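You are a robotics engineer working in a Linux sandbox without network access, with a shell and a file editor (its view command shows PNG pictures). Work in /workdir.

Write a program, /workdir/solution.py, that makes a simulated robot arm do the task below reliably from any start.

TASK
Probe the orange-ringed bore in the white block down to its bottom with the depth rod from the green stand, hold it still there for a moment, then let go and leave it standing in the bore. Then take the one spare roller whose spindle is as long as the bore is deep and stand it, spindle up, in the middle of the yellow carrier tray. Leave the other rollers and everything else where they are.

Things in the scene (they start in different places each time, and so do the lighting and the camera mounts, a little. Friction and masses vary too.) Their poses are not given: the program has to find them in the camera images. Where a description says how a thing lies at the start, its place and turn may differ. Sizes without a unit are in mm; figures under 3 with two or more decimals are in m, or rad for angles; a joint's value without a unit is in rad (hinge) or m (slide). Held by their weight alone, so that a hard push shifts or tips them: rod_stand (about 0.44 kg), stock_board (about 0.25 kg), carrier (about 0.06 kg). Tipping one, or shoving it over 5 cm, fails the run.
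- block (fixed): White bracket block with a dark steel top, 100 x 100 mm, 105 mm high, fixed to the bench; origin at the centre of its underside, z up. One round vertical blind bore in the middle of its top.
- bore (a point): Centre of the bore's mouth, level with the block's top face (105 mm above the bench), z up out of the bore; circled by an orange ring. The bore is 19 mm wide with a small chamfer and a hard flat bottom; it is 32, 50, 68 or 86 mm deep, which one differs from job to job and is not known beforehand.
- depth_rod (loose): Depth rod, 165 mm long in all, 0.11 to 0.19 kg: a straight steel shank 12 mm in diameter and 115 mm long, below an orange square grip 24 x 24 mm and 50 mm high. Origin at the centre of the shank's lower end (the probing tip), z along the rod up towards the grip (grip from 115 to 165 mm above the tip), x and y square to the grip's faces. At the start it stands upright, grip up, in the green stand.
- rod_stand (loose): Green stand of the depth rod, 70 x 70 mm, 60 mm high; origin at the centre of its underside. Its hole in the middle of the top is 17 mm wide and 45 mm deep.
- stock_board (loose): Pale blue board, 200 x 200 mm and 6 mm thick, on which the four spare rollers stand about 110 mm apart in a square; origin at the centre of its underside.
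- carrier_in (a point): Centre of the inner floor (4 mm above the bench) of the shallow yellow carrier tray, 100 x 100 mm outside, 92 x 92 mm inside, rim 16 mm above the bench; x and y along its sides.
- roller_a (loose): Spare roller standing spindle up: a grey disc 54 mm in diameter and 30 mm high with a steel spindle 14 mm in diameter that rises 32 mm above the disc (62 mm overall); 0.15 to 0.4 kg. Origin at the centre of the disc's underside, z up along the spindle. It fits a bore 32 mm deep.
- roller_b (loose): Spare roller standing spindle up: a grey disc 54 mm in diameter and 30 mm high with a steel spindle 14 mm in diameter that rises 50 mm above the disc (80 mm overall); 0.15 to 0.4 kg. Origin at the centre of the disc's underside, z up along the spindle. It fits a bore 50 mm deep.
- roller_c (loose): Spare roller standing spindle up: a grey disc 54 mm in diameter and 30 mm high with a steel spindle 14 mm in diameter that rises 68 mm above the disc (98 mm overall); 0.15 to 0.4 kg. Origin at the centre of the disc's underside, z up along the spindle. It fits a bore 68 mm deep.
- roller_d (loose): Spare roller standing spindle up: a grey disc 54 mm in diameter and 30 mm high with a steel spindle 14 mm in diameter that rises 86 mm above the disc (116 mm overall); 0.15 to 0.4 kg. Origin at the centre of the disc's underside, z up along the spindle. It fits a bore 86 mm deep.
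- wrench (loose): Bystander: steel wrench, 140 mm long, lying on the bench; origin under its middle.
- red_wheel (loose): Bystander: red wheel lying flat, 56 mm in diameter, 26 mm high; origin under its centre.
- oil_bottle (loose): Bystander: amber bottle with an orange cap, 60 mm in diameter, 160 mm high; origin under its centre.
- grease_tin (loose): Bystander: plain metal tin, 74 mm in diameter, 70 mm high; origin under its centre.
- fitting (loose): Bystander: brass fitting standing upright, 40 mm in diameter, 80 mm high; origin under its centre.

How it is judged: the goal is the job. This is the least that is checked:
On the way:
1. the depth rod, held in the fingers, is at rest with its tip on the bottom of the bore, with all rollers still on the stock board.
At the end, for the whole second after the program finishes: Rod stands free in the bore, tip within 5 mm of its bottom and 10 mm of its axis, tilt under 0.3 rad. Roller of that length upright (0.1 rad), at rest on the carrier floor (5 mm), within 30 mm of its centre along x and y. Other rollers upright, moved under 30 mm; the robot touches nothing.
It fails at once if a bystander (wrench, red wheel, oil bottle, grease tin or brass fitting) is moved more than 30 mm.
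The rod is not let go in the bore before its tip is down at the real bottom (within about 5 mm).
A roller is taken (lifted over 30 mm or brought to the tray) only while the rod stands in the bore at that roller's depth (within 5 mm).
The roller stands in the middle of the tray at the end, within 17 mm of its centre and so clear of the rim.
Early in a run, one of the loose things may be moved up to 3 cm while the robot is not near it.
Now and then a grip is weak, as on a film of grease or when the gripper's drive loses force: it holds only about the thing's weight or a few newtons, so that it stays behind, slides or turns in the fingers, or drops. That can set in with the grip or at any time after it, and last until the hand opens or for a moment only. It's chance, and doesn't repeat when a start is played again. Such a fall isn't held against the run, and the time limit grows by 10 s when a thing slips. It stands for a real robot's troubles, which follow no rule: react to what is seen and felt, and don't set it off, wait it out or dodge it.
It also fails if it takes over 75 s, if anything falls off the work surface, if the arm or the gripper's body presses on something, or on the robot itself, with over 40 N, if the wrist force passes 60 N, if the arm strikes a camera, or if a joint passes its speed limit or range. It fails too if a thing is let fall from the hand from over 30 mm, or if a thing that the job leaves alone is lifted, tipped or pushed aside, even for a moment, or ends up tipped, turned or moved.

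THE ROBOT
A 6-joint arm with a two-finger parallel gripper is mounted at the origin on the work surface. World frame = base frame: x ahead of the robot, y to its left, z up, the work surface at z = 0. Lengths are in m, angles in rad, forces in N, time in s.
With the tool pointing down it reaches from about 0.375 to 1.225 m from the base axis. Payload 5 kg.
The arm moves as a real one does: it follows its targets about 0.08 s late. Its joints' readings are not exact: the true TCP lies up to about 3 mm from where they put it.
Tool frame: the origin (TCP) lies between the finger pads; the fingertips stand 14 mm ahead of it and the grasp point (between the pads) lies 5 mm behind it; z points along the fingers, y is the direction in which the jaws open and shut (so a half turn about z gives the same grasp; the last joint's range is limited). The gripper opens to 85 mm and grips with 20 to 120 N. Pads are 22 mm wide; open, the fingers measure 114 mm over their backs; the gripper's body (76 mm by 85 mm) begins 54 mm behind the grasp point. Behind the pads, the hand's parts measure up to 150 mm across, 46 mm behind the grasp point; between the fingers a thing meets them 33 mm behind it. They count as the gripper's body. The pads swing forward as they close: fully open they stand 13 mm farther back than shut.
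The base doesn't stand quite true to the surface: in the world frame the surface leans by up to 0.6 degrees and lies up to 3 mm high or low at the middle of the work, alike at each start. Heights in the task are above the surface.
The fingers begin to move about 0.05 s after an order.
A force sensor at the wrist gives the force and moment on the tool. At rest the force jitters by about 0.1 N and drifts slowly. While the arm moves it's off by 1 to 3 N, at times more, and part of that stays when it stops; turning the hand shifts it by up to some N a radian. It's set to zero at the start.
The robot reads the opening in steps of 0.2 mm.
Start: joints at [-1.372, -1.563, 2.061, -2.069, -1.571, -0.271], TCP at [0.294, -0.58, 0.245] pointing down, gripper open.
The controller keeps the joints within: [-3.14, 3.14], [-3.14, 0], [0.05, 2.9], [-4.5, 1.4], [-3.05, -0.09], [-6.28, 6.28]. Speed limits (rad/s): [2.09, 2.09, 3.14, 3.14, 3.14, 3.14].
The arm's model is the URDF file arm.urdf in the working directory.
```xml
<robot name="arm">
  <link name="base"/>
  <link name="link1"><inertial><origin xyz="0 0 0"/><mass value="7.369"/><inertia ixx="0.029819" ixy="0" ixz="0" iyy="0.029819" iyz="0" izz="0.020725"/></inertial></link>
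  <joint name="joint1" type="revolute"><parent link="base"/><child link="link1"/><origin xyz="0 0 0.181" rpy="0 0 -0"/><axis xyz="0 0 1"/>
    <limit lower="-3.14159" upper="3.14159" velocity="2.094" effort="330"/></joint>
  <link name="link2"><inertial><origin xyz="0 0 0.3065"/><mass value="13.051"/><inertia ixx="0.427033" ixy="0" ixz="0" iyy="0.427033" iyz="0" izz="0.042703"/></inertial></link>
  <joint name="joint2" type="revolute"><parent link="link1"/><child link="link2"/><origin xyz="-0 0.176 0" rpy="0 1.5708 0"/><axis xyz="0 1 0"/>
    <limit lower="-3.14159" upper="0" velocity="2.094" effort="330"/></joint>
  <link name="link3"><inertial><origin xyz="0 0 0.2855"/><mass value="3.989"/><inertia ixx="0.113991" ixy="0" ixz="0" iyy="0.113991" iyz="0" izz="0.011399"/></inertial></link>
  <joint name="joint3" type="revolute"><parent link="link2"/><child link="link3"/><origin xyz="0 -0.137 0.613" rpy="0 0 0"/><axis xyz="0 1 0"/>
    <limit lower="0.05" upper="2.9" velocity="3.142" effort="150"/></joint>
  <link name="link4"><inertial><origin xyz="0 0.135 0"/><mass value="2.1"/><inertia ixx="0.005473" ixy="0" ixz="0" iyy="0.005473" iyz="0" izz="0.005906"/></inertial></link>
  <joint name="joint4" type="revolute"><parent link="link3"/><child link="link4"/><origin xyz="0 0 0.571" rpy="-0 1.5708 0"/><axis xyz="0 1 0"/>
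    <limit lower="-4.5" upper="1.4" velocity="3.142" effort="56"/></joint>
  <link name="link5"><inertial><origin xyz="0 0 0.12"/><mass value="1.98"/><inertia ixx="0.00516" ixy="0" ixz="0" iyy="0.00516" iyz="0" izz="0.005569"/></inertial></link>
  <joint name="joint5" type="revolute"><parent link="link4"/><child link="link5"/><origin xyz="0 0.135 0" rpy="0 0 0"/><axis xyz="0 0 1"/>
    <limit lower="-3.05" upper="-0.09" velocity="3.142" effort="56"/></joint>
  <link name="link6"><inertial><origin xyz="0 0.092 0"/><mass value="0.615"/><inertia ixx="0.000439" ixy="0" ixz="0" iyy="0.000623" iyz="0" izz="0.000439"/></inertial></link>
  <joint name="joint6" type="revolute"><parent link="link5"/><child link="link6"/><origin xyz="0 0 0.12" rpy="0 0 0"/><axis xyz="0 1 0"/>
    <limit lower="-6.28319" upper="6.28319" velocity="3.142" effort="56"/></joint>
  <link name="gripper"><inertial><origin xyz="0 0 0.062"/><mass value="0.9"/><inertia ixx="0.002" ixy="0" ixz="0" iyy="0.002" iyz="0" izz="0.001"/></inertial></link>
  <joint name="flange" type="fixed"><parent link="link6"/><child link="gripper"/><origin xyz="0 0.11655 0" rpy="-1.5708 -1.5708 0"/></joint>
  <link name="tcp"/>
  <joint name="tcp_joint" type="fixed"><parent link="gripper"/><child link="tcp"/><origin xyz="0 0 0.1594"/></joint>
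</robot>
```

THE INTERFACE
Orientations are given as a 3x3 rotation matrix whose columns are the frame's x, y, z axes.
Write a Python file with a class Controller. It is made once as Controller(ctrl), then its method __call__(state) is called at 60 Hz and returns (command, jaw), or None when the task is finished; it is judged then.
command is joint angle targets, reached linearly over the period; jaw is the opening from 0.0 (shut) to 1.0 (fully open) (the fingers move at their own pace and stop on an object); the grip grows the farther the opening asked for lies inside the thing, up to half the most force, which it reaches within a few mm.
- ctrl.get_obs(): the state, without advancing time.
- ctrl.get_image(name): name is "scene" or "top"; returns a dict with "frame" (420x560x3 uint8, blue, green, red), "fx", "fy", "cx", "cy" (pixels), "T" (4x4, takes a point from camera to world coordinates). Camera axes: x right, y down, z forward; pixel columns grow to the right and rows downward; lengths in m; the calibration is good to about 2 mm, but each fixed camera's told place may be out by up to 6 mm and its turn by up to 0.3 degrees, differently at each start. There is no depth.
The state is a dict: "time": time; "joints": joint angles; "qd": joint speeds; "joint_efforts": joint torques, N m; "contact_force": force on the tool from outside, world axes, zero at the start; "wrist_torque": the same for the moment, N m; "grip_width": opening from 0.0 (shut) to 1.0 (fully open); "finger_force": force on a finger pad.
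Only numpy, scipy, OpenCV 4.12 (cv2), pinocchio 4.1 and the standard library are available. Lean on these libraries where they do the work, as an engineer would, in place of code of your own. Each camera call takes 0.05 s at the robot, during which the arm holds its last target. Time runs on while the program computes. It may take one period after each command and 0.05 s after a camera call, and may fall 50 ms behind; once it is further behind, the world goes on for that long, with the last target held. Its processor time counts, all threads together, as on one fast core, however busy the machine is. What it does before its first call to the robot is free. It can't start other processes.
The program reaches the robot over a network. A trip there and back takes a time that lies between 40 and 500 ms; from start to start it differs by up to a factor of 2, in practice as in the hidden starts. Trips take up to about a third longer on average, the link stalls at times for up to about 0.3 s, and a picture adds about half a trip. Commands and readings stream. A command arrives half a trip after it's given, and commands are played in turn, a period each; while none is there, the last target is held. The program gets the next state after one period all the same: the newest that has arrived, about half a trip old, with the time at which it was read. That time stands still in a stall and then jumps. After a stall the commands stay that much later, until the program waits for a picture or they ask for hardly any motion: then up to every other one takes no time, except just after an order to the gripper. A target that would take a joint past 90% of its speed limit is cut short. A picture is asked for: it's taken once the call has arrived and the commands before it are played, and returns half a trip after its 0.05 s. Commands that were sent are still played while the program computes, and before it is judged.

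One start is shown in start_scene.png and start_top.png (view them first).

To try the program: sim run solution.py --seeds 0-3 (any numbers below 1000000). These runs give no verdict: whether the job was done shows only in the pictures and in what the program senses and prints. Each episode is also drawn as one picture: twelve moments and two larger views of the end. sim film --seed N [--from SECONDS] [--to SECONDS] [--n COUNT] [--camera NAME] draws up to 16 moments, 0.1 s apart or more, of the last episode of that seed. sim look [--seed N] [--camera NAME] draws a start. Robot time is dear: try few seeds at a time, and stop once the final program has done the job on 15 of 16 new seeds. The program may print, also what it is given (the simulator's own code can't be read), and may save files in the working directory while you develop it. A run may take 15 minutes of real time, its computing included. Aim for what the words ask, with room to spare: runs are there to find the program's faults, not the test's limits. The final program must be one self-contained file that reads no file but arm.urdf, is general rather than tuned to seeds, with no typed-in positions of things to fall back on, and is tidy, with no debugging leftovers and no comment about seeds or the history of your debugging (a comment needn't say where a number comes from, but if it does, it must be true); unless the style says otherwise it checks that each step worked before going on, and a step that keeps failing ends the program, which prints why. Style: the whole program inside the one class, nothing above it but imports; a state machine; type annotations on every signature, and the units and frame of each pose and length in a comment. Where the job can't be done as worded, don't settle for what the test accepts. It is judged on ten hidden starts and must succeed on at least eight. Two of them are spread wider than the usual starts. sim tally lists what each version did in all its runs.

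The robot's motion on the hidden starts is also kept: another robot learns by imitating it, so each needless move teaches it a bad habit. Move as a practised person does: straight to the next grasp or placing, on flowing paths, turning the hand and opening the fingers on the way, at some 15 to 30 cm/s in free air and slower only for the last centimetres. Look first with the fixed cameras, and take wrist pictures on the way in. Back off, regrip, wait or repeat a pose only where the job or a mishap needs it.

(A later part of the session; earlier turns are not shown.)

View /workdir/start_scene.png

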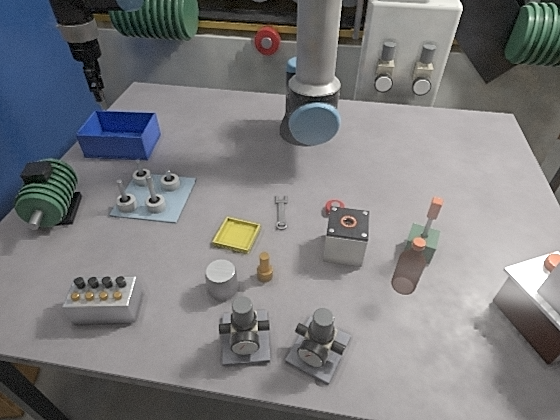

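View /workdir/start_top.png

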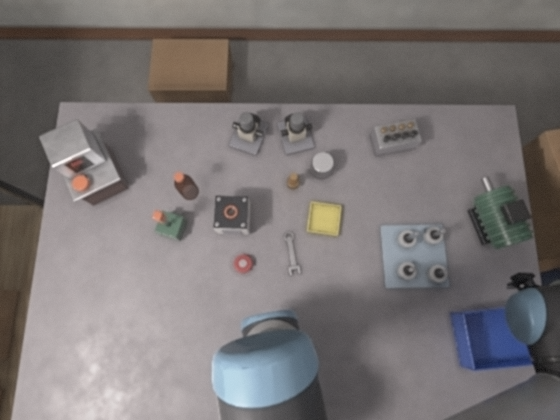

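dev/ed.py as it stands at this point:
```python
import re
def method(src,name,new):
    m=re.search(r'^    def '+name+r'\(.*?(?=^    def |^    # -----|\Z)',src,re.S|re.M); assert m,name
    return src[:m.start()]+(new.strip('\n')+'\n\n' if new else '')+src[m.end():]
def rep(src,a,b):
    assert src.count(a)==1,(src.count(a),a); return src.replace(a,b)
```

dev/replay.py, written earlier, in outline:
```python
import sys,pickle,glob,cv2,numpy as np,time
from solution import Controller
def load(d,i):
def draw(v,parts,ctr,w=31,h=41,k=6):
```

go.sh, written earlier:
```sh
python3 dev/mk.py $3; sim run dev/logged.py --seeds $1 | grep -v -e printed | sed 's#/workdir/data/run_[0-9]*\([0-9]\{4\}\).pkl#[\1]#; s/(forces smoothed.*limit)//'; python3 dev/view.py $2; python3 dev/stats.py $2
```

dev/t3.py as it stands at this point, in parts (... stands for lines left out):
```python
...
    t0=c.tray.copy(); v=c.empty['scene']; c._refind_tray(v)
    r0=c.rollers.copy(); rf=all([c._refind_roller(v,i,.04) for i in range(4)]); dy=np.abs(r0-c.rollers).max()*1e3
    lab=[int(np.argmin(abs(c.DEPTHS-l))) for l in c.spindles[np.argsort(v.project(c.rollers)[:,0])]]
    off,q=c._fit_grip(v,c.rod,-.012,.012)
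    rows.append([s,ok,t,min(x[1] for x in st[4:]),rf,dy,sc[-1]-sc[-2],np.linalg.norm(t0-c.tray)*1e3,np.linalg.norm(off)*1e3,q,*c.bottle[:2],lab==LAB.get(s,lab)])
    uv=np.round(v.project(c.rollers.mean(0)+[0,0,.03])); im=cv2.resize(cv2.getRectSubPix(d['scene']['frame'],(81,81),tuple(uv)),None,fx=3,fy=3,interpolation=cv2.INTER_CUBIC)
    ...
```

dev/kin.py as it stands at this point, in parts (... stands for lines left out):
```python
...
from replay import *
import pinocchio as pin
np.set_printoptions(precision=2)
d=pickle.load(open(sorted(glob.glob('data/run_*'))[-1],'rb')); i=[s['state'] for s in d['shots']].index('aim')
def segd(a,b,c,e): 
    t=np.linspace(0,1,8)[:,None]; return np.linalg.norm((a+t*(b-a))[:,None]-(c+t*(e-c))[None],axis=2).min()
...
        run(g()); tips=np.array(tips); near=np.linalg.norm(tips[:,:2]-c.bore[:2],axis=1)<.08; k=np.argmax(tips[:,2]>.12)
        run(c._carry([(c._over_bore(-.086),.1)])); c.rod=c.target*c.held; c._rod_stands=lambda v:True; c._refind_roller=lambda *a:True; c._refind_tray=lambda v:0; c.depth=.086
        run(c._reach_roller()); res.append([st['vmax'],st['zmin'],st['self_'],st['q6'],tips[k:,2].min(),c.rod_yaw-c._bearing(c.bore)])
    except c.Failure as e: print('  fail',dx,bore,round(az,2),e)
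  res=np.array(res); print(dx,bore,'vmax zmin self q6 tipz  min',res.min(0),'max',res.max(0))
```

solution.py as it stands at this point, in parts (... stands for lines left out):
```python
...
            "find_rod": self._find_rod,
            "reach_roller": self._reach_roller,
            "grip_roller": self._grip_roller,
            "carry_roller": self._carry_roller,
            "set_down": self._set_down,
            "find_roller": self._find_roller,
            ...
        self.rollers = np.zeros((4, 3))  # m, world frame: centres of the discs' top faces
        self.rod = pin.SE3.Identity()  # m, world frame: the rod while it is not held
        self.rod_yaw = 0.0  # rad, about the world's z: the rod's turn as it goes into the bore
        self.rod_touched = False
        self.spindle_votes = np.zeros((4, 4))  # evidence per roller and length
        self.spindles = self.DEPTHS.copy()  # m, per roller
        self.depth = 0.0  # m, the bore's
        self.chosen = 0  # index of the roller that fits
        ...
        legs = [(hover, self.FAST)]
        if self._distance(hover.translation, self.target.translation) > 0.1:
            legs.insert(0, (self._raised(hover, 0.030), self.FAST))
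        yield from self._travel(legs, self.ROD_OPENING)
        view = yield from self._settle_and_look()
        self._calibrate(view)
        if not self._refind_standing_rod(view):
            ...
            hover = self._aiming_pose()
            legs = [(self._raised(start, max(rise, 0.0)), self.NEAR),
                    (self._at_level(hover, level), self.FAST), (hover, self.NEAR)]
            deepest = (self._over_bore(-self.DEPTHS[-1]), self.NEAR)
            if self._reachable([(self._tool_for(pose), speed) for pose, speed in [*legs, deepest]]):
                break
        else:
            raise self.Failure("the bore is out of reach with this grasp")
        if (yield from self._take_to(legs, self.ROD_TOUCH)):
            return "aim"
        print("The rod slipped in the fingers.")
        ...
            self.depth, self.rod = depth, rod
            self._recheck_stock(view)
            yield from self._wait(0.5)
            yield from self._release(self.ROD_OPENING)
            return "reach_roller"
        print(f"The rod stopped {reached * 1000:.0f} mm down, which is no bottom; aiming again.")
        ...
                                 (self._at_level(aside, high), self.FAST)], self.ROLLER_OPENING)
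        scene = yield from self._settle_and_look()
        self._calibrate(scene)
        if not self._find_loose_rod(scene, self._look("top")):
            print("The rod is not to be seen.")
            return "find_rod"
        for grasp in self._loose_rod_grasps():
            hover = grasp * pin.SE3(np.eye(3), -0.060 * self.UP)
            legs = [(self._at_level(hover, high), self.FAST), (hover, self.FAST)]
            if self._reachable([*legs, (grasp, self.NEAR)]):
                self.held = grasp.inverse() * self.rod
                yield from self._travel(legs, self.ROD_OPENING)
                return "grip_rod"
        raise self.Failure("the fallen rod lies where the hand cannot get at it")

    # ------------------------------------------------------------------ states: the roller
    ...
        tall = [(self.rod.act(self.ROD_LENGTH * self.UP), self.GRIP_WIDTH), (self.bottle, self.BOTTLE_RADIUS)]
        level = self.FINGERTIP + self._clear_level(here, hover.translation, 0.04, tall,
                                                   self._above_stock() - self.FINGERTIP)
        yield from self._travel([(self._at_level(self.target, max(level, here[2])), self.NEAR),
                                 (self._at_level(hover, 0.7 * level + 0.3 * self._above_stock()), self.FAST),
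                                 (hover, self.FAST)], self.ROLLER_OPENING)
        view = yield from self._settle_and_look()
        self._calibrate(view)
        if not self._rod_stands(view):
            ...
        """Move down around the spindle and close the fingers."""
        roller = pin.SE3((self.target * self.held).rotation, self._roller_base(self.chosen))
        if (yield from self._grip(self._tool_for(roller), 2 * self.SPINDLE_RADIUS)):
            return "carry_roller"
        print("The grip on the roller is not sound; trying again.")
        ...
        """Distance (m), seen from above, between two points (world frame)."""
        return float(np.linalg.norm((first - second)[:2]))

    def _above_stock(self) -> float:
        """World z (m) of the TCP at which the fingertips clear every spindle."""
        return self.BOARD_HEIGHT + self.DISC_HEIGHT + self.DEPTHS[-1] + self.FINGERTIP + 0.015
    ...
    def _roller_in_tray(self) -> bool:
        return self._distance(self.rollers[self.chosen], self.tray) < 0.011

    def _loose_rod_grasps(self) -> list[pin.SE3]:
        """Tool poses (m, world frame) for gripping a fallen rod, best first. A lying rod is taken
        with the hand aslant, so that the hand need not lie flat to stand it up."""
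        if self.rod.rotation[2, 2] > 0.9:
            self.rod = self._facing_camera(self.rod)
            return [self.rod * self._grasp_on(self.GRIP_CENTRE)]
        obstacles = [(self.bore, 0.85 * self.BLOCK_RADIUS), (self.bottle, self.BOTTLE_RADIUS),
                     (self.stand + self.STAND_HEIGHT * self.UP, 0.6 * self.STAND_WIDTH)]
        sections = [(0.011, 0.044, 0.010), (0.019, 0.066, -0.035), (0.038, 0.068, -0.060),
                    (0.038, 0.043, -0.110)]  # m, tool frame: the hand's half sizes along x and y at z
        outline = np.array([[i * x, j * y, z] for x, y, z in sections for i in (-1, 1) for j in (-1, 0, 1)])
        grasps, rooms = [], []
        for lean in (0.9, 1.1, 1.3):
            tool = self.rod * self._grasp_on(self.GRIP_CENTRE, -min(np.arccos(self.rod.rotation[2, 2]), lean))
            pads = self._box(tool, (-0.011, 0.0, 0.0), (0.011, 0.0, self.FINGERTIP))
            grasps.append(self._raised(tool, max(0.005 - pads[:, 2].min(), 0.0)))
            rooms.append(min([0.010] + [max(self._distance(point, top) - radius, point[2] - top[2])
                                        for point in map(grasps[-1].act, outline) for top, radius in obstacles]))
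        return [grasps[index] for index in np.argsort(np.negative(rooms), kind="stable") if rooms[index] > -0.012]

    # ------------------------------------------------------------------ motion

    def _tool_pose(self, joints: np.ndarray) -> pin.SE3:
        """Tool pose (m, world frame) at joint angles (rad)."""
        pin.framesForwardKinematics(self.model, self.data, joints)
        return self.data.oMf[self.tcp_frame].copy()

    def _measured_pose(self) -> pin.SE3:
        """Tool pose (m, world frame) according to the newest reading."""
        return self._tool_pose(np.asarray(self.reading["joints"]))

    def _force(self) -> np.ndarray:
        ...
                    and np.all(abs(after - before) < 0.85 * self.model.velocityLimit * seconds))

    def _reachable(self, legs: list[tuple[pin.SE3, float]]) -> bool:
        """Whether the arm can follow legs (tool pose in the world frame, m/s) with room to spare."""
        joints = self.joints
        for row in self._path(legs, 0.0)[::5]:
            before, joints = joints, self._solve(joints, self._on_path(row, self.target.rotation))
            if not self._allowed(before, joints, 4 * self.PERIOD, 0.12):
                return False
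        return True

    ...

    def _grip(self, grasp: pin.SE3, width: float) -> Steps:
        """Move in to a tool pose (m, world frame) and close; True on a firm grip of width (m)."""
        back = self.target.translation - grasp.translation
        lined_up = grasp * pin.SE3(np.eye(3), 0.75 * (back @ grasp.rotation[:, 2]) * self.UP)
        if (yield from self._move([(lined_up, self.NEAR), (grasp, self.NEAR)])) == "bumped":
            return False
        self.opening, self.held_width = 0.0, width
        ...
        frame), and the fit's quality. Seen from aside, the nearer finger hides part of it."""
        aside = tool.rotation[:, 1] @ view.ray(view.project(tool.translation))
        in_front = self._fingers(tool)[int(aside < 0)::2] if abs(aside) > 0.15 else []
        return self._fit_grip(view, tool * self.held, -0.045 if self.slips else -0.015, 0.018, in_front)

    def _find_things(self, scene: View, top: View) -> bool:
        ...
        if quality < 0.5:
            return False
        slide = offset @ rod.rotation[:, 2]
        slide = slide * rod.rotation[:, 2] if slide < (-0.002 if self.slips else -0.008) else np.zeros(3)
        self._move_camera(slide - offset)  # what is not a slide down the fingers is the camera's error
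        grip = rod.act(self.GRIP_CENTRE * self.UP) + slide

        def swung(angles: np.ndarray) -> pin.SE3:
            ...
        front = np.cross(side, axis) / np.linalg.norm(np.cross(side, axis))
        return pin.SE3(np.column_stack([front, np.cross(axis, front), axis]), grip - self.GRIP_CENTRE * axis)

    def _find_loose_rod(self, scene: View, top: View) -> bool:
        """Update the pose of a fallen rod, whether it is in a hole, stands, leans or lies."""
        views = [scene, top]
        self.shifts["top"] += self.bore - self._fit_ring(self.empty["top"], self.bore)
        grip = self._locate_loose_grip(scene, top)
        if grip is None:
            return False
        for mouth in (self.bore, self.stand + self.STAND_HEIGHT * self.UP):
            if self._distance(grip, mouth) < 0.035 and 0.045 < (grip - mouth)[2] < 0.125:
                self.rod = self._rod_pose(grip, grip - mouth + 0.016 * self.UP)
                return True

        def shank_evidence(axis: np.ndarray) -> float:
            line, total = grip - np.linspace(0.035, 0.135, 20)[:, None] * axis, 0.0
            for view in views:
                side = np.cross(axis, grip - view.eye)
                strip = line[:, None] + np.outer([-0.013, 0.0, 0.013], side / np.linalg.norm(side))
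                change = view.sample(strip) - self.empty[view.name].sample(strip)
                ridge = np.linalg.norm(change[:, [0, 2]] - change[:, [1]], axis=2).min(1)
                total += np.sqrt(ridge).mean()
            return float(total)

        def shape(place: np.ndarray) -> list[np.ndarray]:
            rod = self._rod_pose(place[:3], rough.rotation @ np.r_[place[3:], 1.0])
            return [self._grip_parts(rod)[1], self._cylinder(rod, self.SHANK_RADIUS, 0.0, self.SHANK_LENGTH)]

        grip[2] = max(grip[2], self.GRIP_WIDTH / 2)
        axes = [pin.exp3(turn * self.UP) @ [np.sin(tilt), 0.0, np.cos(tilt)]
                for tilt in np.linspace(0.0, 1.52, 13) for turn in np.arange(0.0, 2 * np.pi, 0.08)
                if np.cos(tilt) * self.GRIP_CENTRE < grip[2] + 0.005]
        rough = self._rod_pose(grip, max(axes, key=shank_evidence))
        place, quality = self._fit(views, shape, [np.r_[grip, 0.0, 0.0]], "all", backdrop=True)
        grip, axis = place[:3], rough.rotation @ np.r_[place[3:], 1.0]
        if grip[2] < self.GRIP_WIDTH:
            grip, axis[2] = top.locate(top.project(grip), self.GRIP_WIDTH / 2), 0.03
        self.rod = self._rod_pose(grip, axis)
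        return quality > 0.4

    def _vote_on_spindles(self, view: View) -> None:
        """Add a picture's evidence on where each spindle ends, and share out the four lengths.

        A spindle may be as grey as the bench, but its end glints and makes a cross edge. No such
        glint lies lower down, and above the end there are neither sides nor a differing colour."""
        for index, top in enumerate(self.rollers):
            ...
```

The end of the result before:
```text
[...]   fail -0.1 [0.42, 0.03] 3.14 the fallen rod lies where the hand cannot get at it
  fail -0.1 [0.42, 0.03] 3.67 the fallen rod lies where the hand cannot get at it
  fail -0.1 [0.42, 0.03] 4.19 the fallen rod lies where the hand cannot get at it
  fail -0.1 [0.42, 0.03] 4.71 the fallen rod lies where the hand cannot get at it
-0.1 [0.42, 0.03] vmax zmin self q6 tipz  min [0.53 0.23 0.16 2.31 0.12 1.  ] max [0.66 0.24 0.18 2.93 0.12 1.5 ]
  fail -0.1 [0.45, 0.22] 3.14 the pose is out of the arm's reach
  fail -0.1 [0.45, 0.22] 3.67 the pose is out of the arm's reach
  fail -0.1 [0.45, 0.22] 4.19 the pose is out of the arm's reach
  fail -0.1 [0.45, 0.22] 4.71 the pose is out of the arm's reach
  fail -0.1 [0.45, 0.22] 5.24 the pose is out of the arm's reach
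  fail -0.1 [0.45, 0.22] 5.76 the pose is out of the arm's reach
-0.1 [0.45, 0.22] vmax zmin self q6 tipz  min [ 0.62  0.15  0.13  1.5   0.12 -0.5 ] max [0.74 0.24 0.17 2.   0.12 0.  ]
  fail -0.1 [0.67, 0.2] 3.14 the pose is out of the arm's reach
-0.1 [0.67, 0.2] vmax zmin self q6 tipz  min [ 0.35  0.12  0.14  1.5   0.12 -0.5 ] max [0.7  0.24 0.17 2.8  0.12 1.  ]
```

```bash
cd /workdir; cat > dev/e10.py <<'E'
from ed import *
s=open('solution.py').read()
s=rep(s,'''        yield from self._travel([(self._at_level(self.target, max(level, here[2])), self.NEAR),
                                 (self._at_level(hover, 0.7 * level + 0.3 * self._above_stock()), self.FAST),
                                 (hover, self.FAST)], self.ROLLER_OPENING)
''','''        clear = self._at_level(self.target, max(level, here[2]))
        legs = [(clear, self.NEAR), (self._at_level(hover, 0.7 * level + 0.3 * self._above_stock()), self.FAST),
                (hover, self.FAST)]
        if self.target.rotation[2, 2] > -0.9 and not self._reachable(legs):
            legs.insert(1, (pin.SE3(hover.rotation, clear.translation), self.FAST))  # straighten the hand first
        yield from self._travel(legs, self.ROLLER_OPENING)
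''')
open('solution.py','w').write(s)
E
python3 dev/e10.py; python3 dev/kin.py | grep -v "hand cannot"
cat > dev/inj_rod.txt <<'E'
        if r is not None and s.state=='carry_rod' and not getattr(s,'dropped',0):
            p=s.target.translation
            if s._distance(p,s.stand)>0.35*s._distance(s.bore,s.stand): s.dropped=1; s.cnt=8
        if r is not None and getattr(s,'cnt',0)>0: s.cnt-=1; r=(r[0],0.36)
        return r
E
cat > dev/inj_roller.txt <<'E'
        if r is not None and s.state=='carry_roller' and not getattr(s,'dropped',0):
            p=s.target.translation
            if s._distance(p,s.rollers[s.chosen])>0.45*s._distance(s.tray,s.rollers[s.chosen]): s.dropped=1; s.cnt=8
        if r is not None and getattr(s,'cnt',0)>0: s.cnt-=1; r=(r[0],0.25)
        return r
E
(grep -v 'return r' dev/inj_rod.txt | sed 's/dropped/d1/g; s/cnt/c1/g'; cat dev/inj_roller.txt) > dev/inj_both.txt
sed -i 's/c._fit_grip(v,c.rod,-.012,.012)/c._fit_grip(v,c.rod,-.012,.012,[])/' dev/t3.py
bash dev/go.sh 20-22 3 dev/inj_both.txt
```

View /workdir/pics/t.png

```text
-0.03 [0.42, 0.03] vmax zmin self q6 tipz  min [ 0.37  0.21  0.14  1.54  0.12 -1.  ] max [0.67 0.27 0.18 4.78 0.12 1.  ]
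  fail -0.03 [0.45, 0.22] 3.14 the pose is out of the arm's reach
-0.03 [0.45, 0.22] vmax zmin self q6 tipz  min [ 0.62  0.21  0.14  1.5   0.12 -0.5 ] max [0.66 0.24 0.17 3.03 0.12 0.  ]
  fail -0.03 [0.67, 0.2] 3.14 the pose is out of the arm's reach
-0.03 [0.67, 0.2] vmax zmin self q6 tipz  min [0.35 0.17 0.16 1.5  0.12 0.  ] max [0.66 0.24 0.17 2.88 0.12 0.  ]
-0.1 [0.42, 0.03] vmax zmin self q6 tipz  min [0.53 0.23 0.16 2.31 0.12 1.  ] max [0.66 0.24 0.18 2.93 0.12 1.5 ]
  fail -0.1 [0.45, 0.22] 3.14 the pose is out of the arm's reach
  fail -0.1 [0.45, 0.22] 3.67 the pose is out of the arm's reach
  fail -0.1 [0.45, 0.22] 4.19 the pose is out of the arm's reach
  fail -0.1 [0.45, 0.22] 4.71 the pose is out of the arm's reach
  fail -0.1 [0.45, 0.22] 5.24 the pose is out of the arm's reach
  fail -0.1 [0.45, 0.22] 5.76 the pose is out of the arm's reach
-0.1 [0.45, 0.22] vmax zmin self q6 tipz  min [ 0.62  0.15  0.13  1.5   0.12 -0.5 ] max [0.65 0.24 0.17 2.   0.12 0.  ]
  fail -0.1 [0.67, 0.2] 3.14 the pose is out of the arm's reach
-0.1 [0.67, 0.2] vmax zmin self q6 tipz  min [ 0.35  0.12  0.14  1.5   0.12 -0.5 ] max [0.65 0.24 0.17 2.8  0.12 1.  ]
seed 20: stopped at 14.01 s: the arm or the gripper's body pressed on something with over 40 N (gripper body on oil_bottle_c3) (14.01 s, 0.21 s of it while the program computed)
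  peaks : {'wrist_N': 68.1, 'joint_speed': 0.31}
    The rod slipped in the fingers.
seed 21: ran (60.03 s, 0.76 s of it while the program computed)
  peaks : {'wrist_N': 4.77, 'joint_speed': 0.53}
    The rod slipped in the fingers.
    The grip on the rod is not sound; trying again.
    The grip on the rod is not sound; trying again.
    The grip on the rod is not sound; trying again.
    The grip on the rod is not sound; trying again.
    Stopped in state 'grip_rod': the step keeps failing
    survey@0.0 reach_rod@0.4 grip_rod@5.1 carry_rod@6.4 find_rod@8.7 grip_rod@15.1 find_rod@17.8 grip_rod@25.9 find_rod@28.6 grip_rod@36.8 find_rod@39.5 grip_rod@47.6 find_rod@50.4 grip_rod@58.6 
    [2095]
seed 22: ran (38.91 s, 0.37 s of it while the program computed)
  peaks : {'wrist_N': 17.39, 'joint_speed': 0.48}
    The rod slipped in the fingers.
    The roller slipped in the fingers.
    The roller is not to be seen standing.
    The roller is not to be seen standing.
    The roller is not to be seen standing.
    The roller is not to be seen standing.
    The roller is not to be seen standing.
    Stopped in state 'find_roller': the step keeps failing
    survey@0.0 reach_rod@0.4 grip_rod@5.4 carry_rod@6.7 find_rod@9.3 grip_rod@15.9 carry_rod@17.2 aim@20.8 probe@21.0 gauge@26.8 reach_roller@28.1 grip_roller@30.9 carry_roller@32.3 find_roller@34.4 
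    [4058]
seed 20 drawn, picture: /workdir/pics/film_21_20.png
seed 21 drawn, picture: /workdir/pics/film_21_21.png
seed 22 drawn, picture: /workdir/pics/film_21_22.png
3 run
9869 grip_rod F[0.1 0.6 1.8] w23.1 grip_roller F[-0.2  0.2  3.1] w12.5 | side [2.3 0.1] peak 30 stand [457.2 353.9] tip [444.   52.3  56.7] | from [ 467.4 -479.1] set [ 522.8 -225.9    2.7] peak 30 end [ 1.5 -2.3]
4058 grip_rod F[-1.2  0.3  2.8] w22.6 grip_roller F[-0.7  0.7  2.8] w12.5 | side [-0.2  0.3] peak 21 stand [466.9 473.3] tip [619.2  36.8  53. ] end [   1.2 -148.4]
2095 grip_rod F[ 0.1 -0.7 -1. ] w60.0 end [-256.  -332.3]
```

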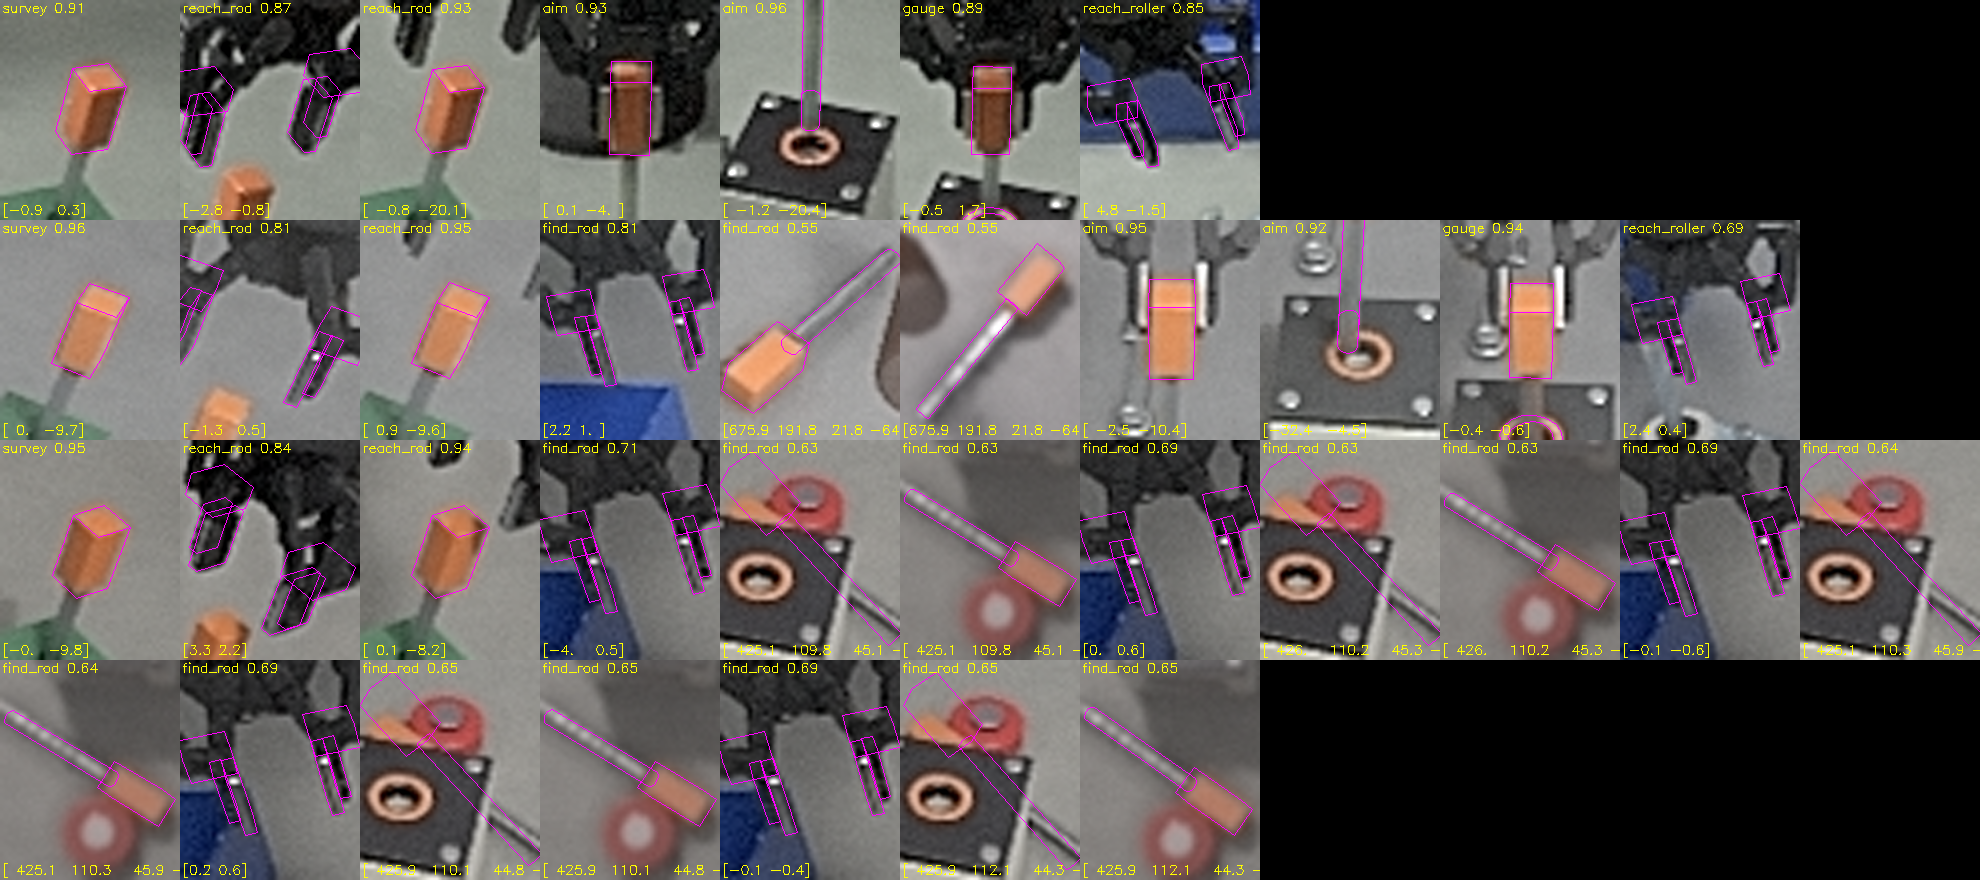

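```bash
cd /workdir; a=$(sim film --seed 20 --from 7.4 --to 14 --n 12 | sed 's/.*: //'); b=$(sim film --seed 22 --from 33.2 --to 36.5 --n 12| sed 's/.*: //'); echo $a $b; cp $a pics/a.png; cp $b pics/b.png
```

View /workdir/pics/film_21_20.png

View /workdir/pics/film_21_22.png

View /workdir/pics/b.png

```text
/workdir/pics/part_0_20.png /workdir/pics/part_1_22.png
```

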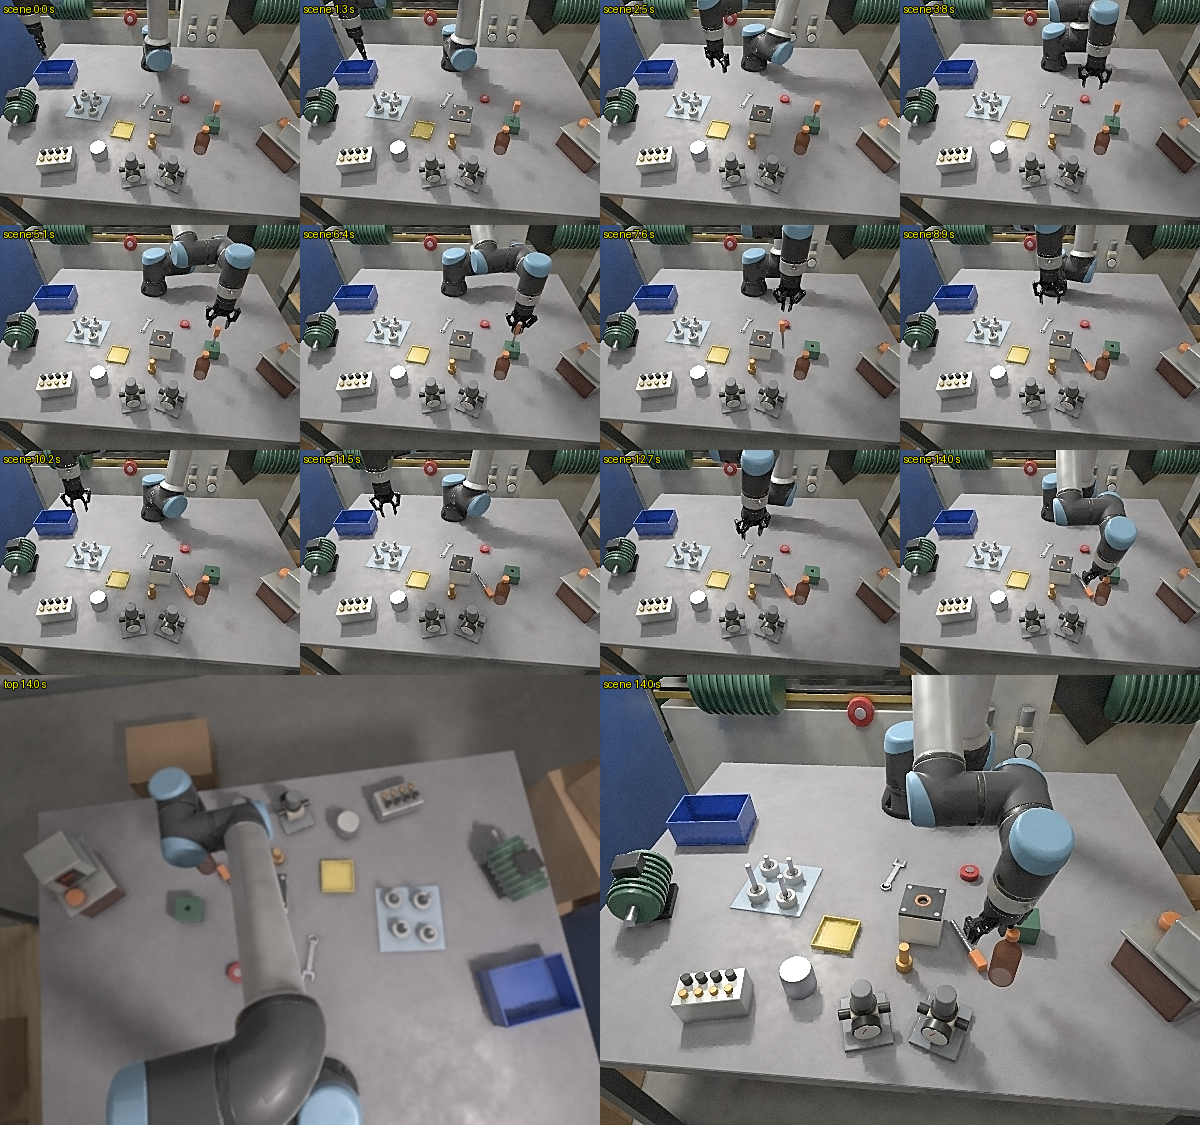

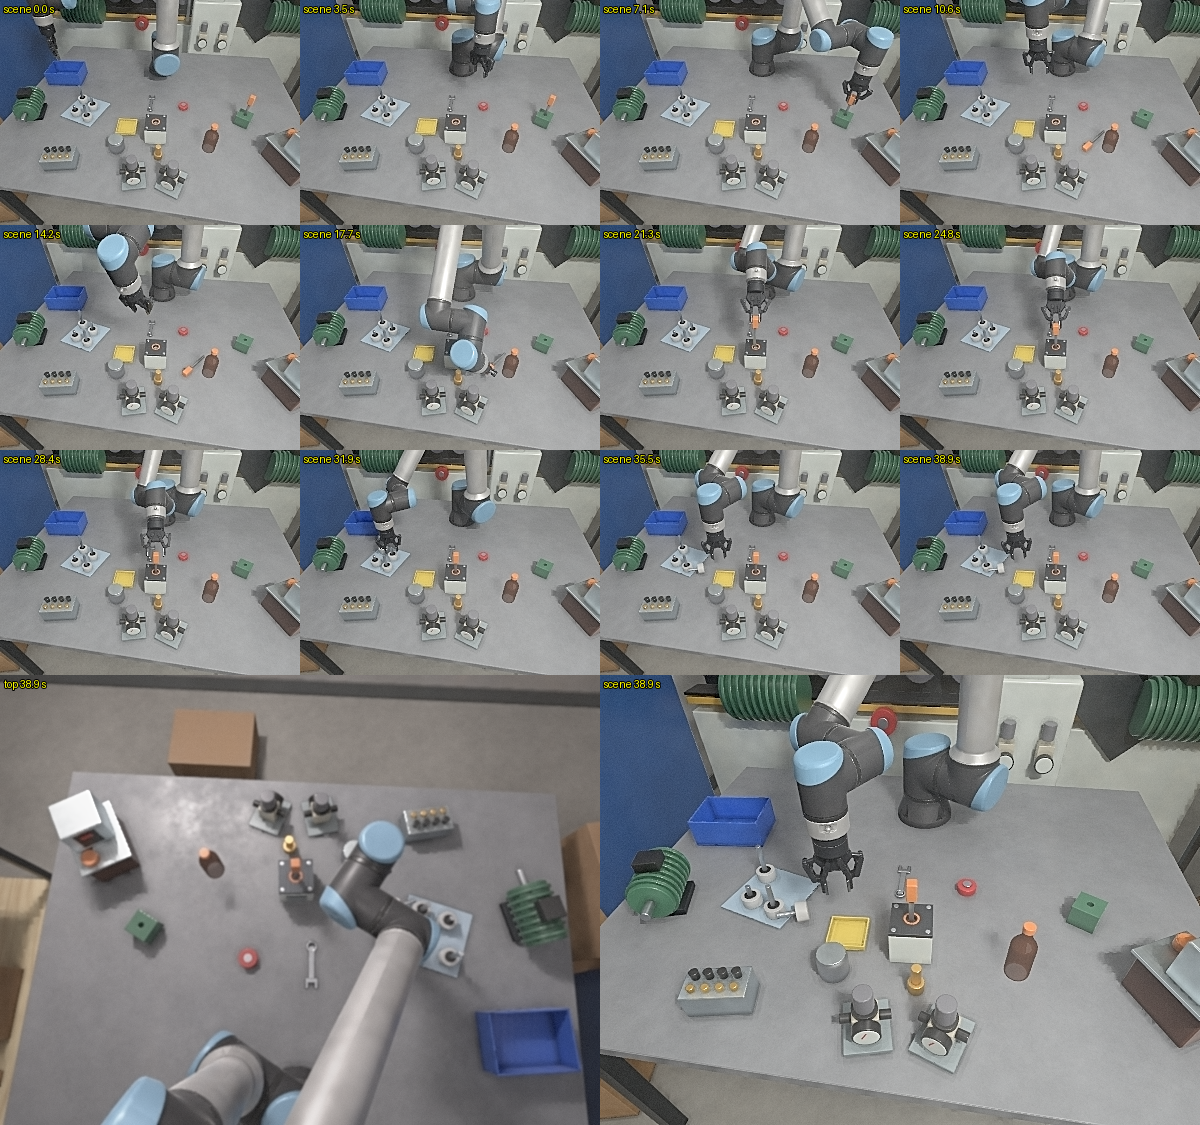

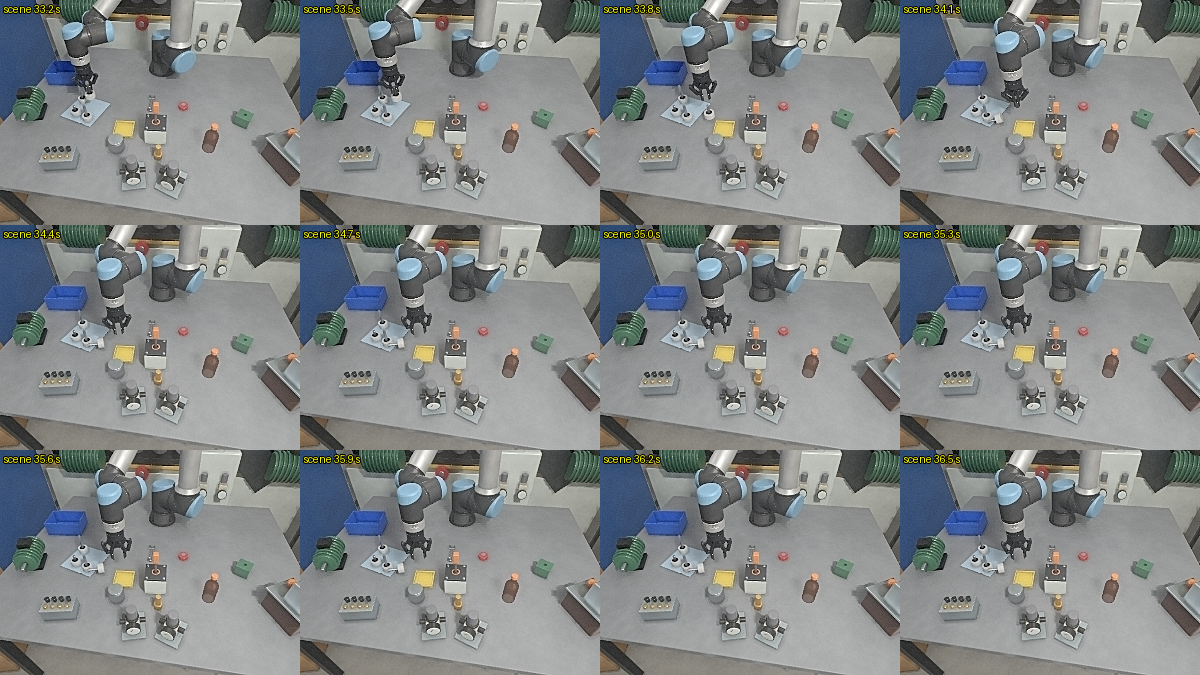

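```bash
cd /workdir; cat > dev/e11.py <<'E'
from ed import *
s=open('solution.py').read()
s=rep(s,'''            hover = grasp * pin.SE3(np.eye(3), -0.060 * self.UP)
''','''            hover = self._raised(grasp, 0.060)
''')
s=rep(s,'''        back = self.target.translation - grasp.translation
        lined_up = grasp * pin.SE3(np.eye(3), 0.75 * (back @ grasp.rotation[:, 2]) * self.UP)
''','''        lined_up = self._raised(grasp, 0.75 * (self.target.translation - grasp.translation)[2])
''')
s=rep(s,'''            if not self._allowed(before, joints, 4 * self.PERIOD, 0.12):
''','''            wrist = min(self.data.oMi[index].translation[2] for index in (4, 5, 6))
            if wrist < self.BLOCK_HEIGHT + 0.07 or not self._allowed(before, joints, 4 * self.PERIOD, 0.12):
''')
s=rep(s,'''m/s) with room to spare."""''','''m/s) with room to spare
        and with its wrist above the things on the bench."""''')
s=method(s,'_loose_rod_grasps','''
    def _loose_rod_grasps(self) -> list[pin.SE3]:
        """Tool poses (m, world frame) for gripping a fallen rod, best first. A lying rod is taken
        with the hand aslant if there is room, so that the hand need not lie flat to stand it up."""
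        if self.rod.rotation[2, 2] > 0.9:
            self.rod = self._facing_camera(self.rod)
            return [self.rod * self._grasp_on(self.GRIP_CENTRE)]
        grasps, rooms = [], []
        for lean in (0.9, 1.1, 1.3, 1.5):
            tool = self.rod * self._grasp_on(self.GRIP_CENTRE, -min(np.arccos(self.rod.rotation[2, 2]), lean))
            pads = self._box(tool, (-0.011, 0.0, 0.0), (0.011, 0.0, self.FINGERTIP))
            grasps.append(self._raised(tool, max(0.005 - pads[:, 2].min(), 0.0)))
            rooms.append(min(self._room_for_hand(grasps[-1]), 0.012))
        order = np.argsort(np.negative(rooms), kind="stable")
        return [grasps[index] for index in order if rooms[index] > 0.0]

    def _room_for_hand(self, tool: pin.SE3) -> float:
        """Clearance (m) of the part-open hand at a tool pose (m, world frame) from the tall things."""
        levels = [-0.250, -0.150, -0.105, -0.060, -0.040, -0.035, 0.010]  # m, along the tool's z
        half_x = [0.048, 0.048, 0.038, 0.038, 0.019, 0.011, 0.011]  # m, the hand's half sizes there
        half_y = [0.048, 0.048, 0.060, 0.066, 0.060, 0.037, 0.037]
        z, x, y = np.meshgrid(np.arange(levels[0], levels[-1], 0.01), *[np.linspace(-1, 1, 7)] * 2)
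        hand = np.stack([x * np.interp(z, levels, half_x), y * np.interp(z, levels, half_y), z], axis=-1)
        hand = hand.reshape(-1, 3) @ tool.rotation.T + tool.translation
        tall = [(self.bore, 0.85 * self.BLOCK_RADIUS), (self.bottle, 0.6 * self.BOTTLE_RADIUS),
                (self.bottle - 0.025 * self.UP, self.BOTTLE_RADIUS),
                (self.stand + self.STAND_HEIGHT * self.UP, 0.6 * self.STAND_WIDTH)]
        return min(np.maximum(np.hypot(*(hand - top).T[:2]) - radius, hand[:, 2] - top[2]).min()
                   for top, radius in tall)
''')
s=rep(s,'self.ROD_OPENING)\n                return "grip_rod"','self.ROD_OPENING if self._hand_upright(grasp) else self.ROLLER_OPENING)\n                return "grip_rod"')
s=rep(s,'''                self.held = grasp.inverse() * self.rod
''','''                self.held, self.rod_fell = grasp.inverse() * self.rod, True
''')
s=rep(s,'if self.target.rotation[2, 2] > -0.9 and not','if not self._hand_upright(self.target) and not')
s=rep(s,'''    def _above_stock(''','''    def _hand_upright(self, tool: pin.SE3) -> bool:
        """Whether a tool pose (world frame) points more or less straight down."""
        return bool(tool.rotation[2, 2] < -0.9)

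    def _above_stock(''')
s=rep(s,'''        self.rod_touched = False
''','''        self.rod_touched = False
        self.rod_fell = False  # if so, its place in the fingers is only roughly known
''')
s=rep(s,'''            deepest = (self._over''','''            deepest = (self._over''')
s=rep(s,'''        if (yield from self._take_to(legs, self.ROD_TOUCH)):''','''        if (yield from self._take_to(legs[:2] if self.rod_fell else legs, self.ROD_TOUCH)):''')
s=rep(s,'''        slide = slide * rod.rotation[:, 2] if slide < (-0.002 if self.slips else -0.008) else np.zeros(3)
        self._move_camera(slide - offset)  # what is not a slide down the fingers is the camera's error
''','''        believed = self.rod_fell or slide < (-0.002 if self.slips else -0.008)
        slide = slide * rod.rotation[:, 2] * believed
        self._move_camera(slide - offset)  # what is not a slide in the fingers is the camera's error
''')
s=rep(s,'-0.045 if self.slips else -0.015, 0.018, in_front','-0.045, 0.018, in_front')
s=method(s,'_find_loose_rod','''
    def _find_loose_rod(self, scene: View, top: View) -> bool:
        """Update the pose of a fallen rod, whether it is in a hole, stands, leans or lies."""
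        self.shifts["top"] += self.bore - self._fit_ring(self.empty["top"], self.bore)
        grip = self._locate_loose_grip(scene, top)
        if grip is None:
            return False
        for mouth in (self.bore, self.stand + self.STAND_HEIGHT * self.UP):
            if self._distance(grip, mouth) < 0.035 and 0.045 < (grip - mouth)[2] < 0.125:
                self.rod = self._rod_pose(grip, grip - mouth + 0.016 * self.UP)
                return True
        lying = grip[2] < 1.5 * self.GRIP_WIDTH
        if lying:
            grip = top.locate(top.project(grip), self.GRIP_WIDTH / 2)
        views = [top] if lying else [scene, top]  # the scene camera may not see the bench there

        def shank_evidence(axis: np.ndarray) -> float:
            line, total = grip - np.linspace(0.035, 0.135, 20)[:, None] * axis, 0.0
            for view in (scene, top):
                side = np.cross(axis, grip - view.eye)
                strip = line[:, None] + np.outer([-0.013, 0.0, 0.013], side / np.linalg.norm(side))
                change = view.sample(strip) - self.empty[view.name].sample(strip)
                total += np.sqrt(np.linalg.norm(change[:, [0, 2]] - change[:, [1]], axis=2).min(1)).mean()
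            return float(total)

        def pose(place: np.ndarray) -> pin.SE3:
            if lying:
                return self._rod_pose(grip + [*place[:2], 0.0], rough.rotation @ [0.0, place[2], 1.0])
            return self._rod_pose(grip + place[:3], rough.rotation @ [*place[3:], 1.0])

        def shape(place: np.ndarray) -> list[np.ndarray]:
            rod = pose(place)
            return [self._grip_parts(rod)[1], self._cylinder(rod, self.SHANK_RADIUS, 0.0, self.SHANK_LENGTH)]

        axes = [pin.exp3(turn * self.UP) @ [np.sin(tilt), 0.0, np.cos(tilt)]
                for tilt in ([1.54] if lying else np.linspace(0.0, 1.54, 13))
                for turn in np.arange(0.0, 2 * np.pi, 0.06) if np.cos(tilt) * self.GRIP_CENTRE < grip[2] + 0.01]
        rough = self._rod_pose(grip, max(axes, key=shank_evidence))
        place, quality = self._fit(views, shape, [np.zeros(3 if lying else 5)], "all", backdrop=True)
        self.rod = pose(place)
        return quality > 0.4
''')
open('solution.py','w').write(s)
k=open('dev/kin.py').read()
k=k.replace("round(az,2),e)","round(az,2),e,c.joints,c.target.translation)")
open('dev/kin.py','w').write(k)
E
python3 dev/e11.py; sed -i 's/\[-1\],.rb.)); i=/[-3],"rb")); i=/' dev/kin.py; python3 dev/kin.py
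cat > dev/t11.py <<'E'
import sys; sys.path.insert(0,'dev')
from replay import *
rows=[]
for f in sorted(glob.glob('data/run_*'))[-int(sys.argv[1]):]:
    d=pickle.load(open(f,'rb')); S=[s['state'] for s in d['shots']]
    if 'find_rod' not in S: continue
    i=S.index('find_rod'); c,v=load(d,i); c._calibrate(v); top=c.View('top',d['shots'][i+1]['shot'],c.shifts['top']); t=time.process_time()
    print(c._find_loose_rod(v,top),time.process_time()-t,c._locate_loose_grip(v,top)*1e3,c.rod.act(np.array([0,0,.14]))*1e3,[round(c._room_for_hand(g),3) for g in c._loose_rod_grasps()],c.shifts['top']*1e3,c.shifts['scene']*1e3)
    rows.append(np.hstack([draw(w,[c._grip_parts(c.rod)[1],c._cylinder(c.rod,.006,0,.115)],c.rod.act(np.array([0,0,.09])),91,71,6) for w in(v,top)]))
cv2.imwrite('pics/t.png',np.vstack(rows))
E
python3 dev/t11.py 2
```

View /workdir/pics/t.png

```text
-0.03 [0.42, 0.03] vmax zmin self q6 tipz  min [0.37 0.19 0.16 2.31 0.12 1.  ] max [0.67 0.27 0.18 4.78 0.12 1.5 ]
  fail -0.03 [0.45, 0.22] 3.14 the pose is out of the arm's reach [ 0.17 -1.93  2.64 -2.87 -1.68 -6.26] [0.44 0.22 0.22]
  fail -0.03 [0.45, 0.22] 4.19 the pose is out of the arm's reach [ 0.64 -1.49  2.35 -2.01 -2.78  1.95] [0.45 0.23 0.22]
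  fail -0.03 [0.45, 0.22] 5.24 the pose is out of the arm's reach [ 0.64 -1.49  2.35 -2.01 -2.78  1.95] [0.45 0.23 0.22]
  fail -0.03 [0.45, 0.22] 5.76 the pose is out of the arm's reach [ 0.64 -1.49  2.35 -2.01 -2.78  1.95] [0.45 0.23 0.22]
-0.03 [0.45, 0.22] vmax zmin self q6 tipz  min [ 0.62  0.21  0.14  1.5   0.12 -0.5 ] max [0.66 0.24 0.17 3.03 0.12 0.  ]
  fail -0.03 [0.67, 0.2] 3.14 the pose is out of the arm's reach [ 0.08 -1.51  2.38 -3.13 -1.67 -6.25] [0.66 0.2  0.22]
-0.03 [0.67, 0.2] vmax zmin self q6 tipz  min [ 0.35  0.18  0.13  1.5   0.12 -1.  ] max [0.72 0.24 0.17 2.87 0.12 0.  ]
  fail -0.1 [0.42, 0.03] 2.09 the fallen rod lies where the hand cannot get at it [-1.05 -1.78  2.17 -1.96 -1.57 -1.54] [ 0.41 -0.37  0.29]
  fail -0.1 [0.42, 0.03] 2.62 the fallen rod lies where the hand cannot get at it [-1.05 -1.78  2.17 -1.96 -1.57 -1.54] [ 0.41 -0.37  0.29]
  fail -0.1 [0.42, 0.03] 3.14 the fallen rod lies where the hand cannot get at it [-1.05 -1.78  2.17 -1.96 -1.57 -1.54] [ 0.41 -0.37  0.29]
  fail -0.1 [0.42, 0.03] 3.67 the fallen rod lies where the hand cannot get at it [-1.05 -1.78  2.17 -1.96 -1.57 -1.54] [ 0.41 -0.37  0.29]
  fail -0.1 [0.42, 0.03] 4.19 the fallen rod lies where the hand cannot get at it [-1.05 -1.78  2.17 -1.96 -1.57 -1.54] [ 0.41 -0.37  0.29]
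  fail -0.1 [0.42, 0.03] 4.71 the fallen rod lies where the hand cannot get at it [-1.05 -1.78  2.17 -1.96 -1.57 -1.54] [ 0.41 -0.37  0.29]
-0.1 [0.42, 0.03] vmax zmin self q6 tipz  min [0.53 0.18 0.16 2.31 0.12 1.  ] max [0.65 0.24 0.18 3.09 0.12 1.5 ]
  fail -0.1 [0.45, 0.22] 3.14 the pose is out of the arm's reach [ 0.17 -1.93  2.64 -2.87 -1.68 -6.26] [0.44 0.22 0.22]
  fail -0.1 [0.45, 0.22] 3.67 the pose is out of the arm's reach [ 0.64 -1.49  2.35 -2.01 -2.78  1.95] [0.45 0.23 0.22]
  fail -0.1 [0.45, 0.22] 4.19 the pose is out of the arm's reach [ 0.66 -1.38  2.23 -1.31 -2.91  2.66] [0.45 0.23 0.22]
  fail -0.1 [0.45, 0.22] 4.71 the pose is out of the arm's reach [ 0.66 -1.38  2.23 -1.31 -2.91  2.66] [0.45 0.23 0.22]
  fail -0.1 [0.45, 0.22] 5.24 the pose is out of the arm's reach [ 0.64 -1.49  2.35 -2.01 -2.78  1.95] [0.45 0.23 0.22]
  fail -0.1 [0.45, 0.22] 5.76 the pose is out of the arm's reach [ 0.64 -1.49  2.35 -2.01 -2.78  1.95] [0.45 0.23 0.22]
-0.1 [0.45, 0.22] vmax zmin self q6 tipz  min [ 0.62  0.18  0.13  1.5   0.12 -1.5 ] max [0.82 0.24 0.17 3.05 0.12 0.  ]
  fail -0.1 [0.67, 0.2] 3.14 the pose is out of the arm's reach [ 0.1  -1.44  2.44 -3.44 -1.71 -6.26] [0.66 0.2  0.22]
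  fail -0.1 [0.67, 0.2] 4.71 the pose is out of the arm's reach [ 0.42 -1.1   1.75 -1.15 -2.76  2.51] [0.67 0.21 0.22]
-0.1 [0.67, 0.2] vmax zmin self q6 tipz  min [ 0.35  0.18  0.13  1.5   0.12 -2.  ] max [0.72 0.24 0.17 3.08 0.12 0.  ]
True 0.11287074600000002 [671.4 191.   14. ] [677.  194.6  12. ] [np.float64(0.038), np.float64(0.037), np.float64(0.024), np.float64(0.011)] [1.5 2.5 0. ] [ 4.3 -3.6 -1.4]
True 0.0764810789999999 [425.2 111.6  26.8] [429.6 113.7  12. ] [np.float64(0.039), np.float64(0.027), np.float64(0.016), np.float64(0.006)] [-4.3 -3.   0. ] [ 3.1  3.3 -2.3]
```

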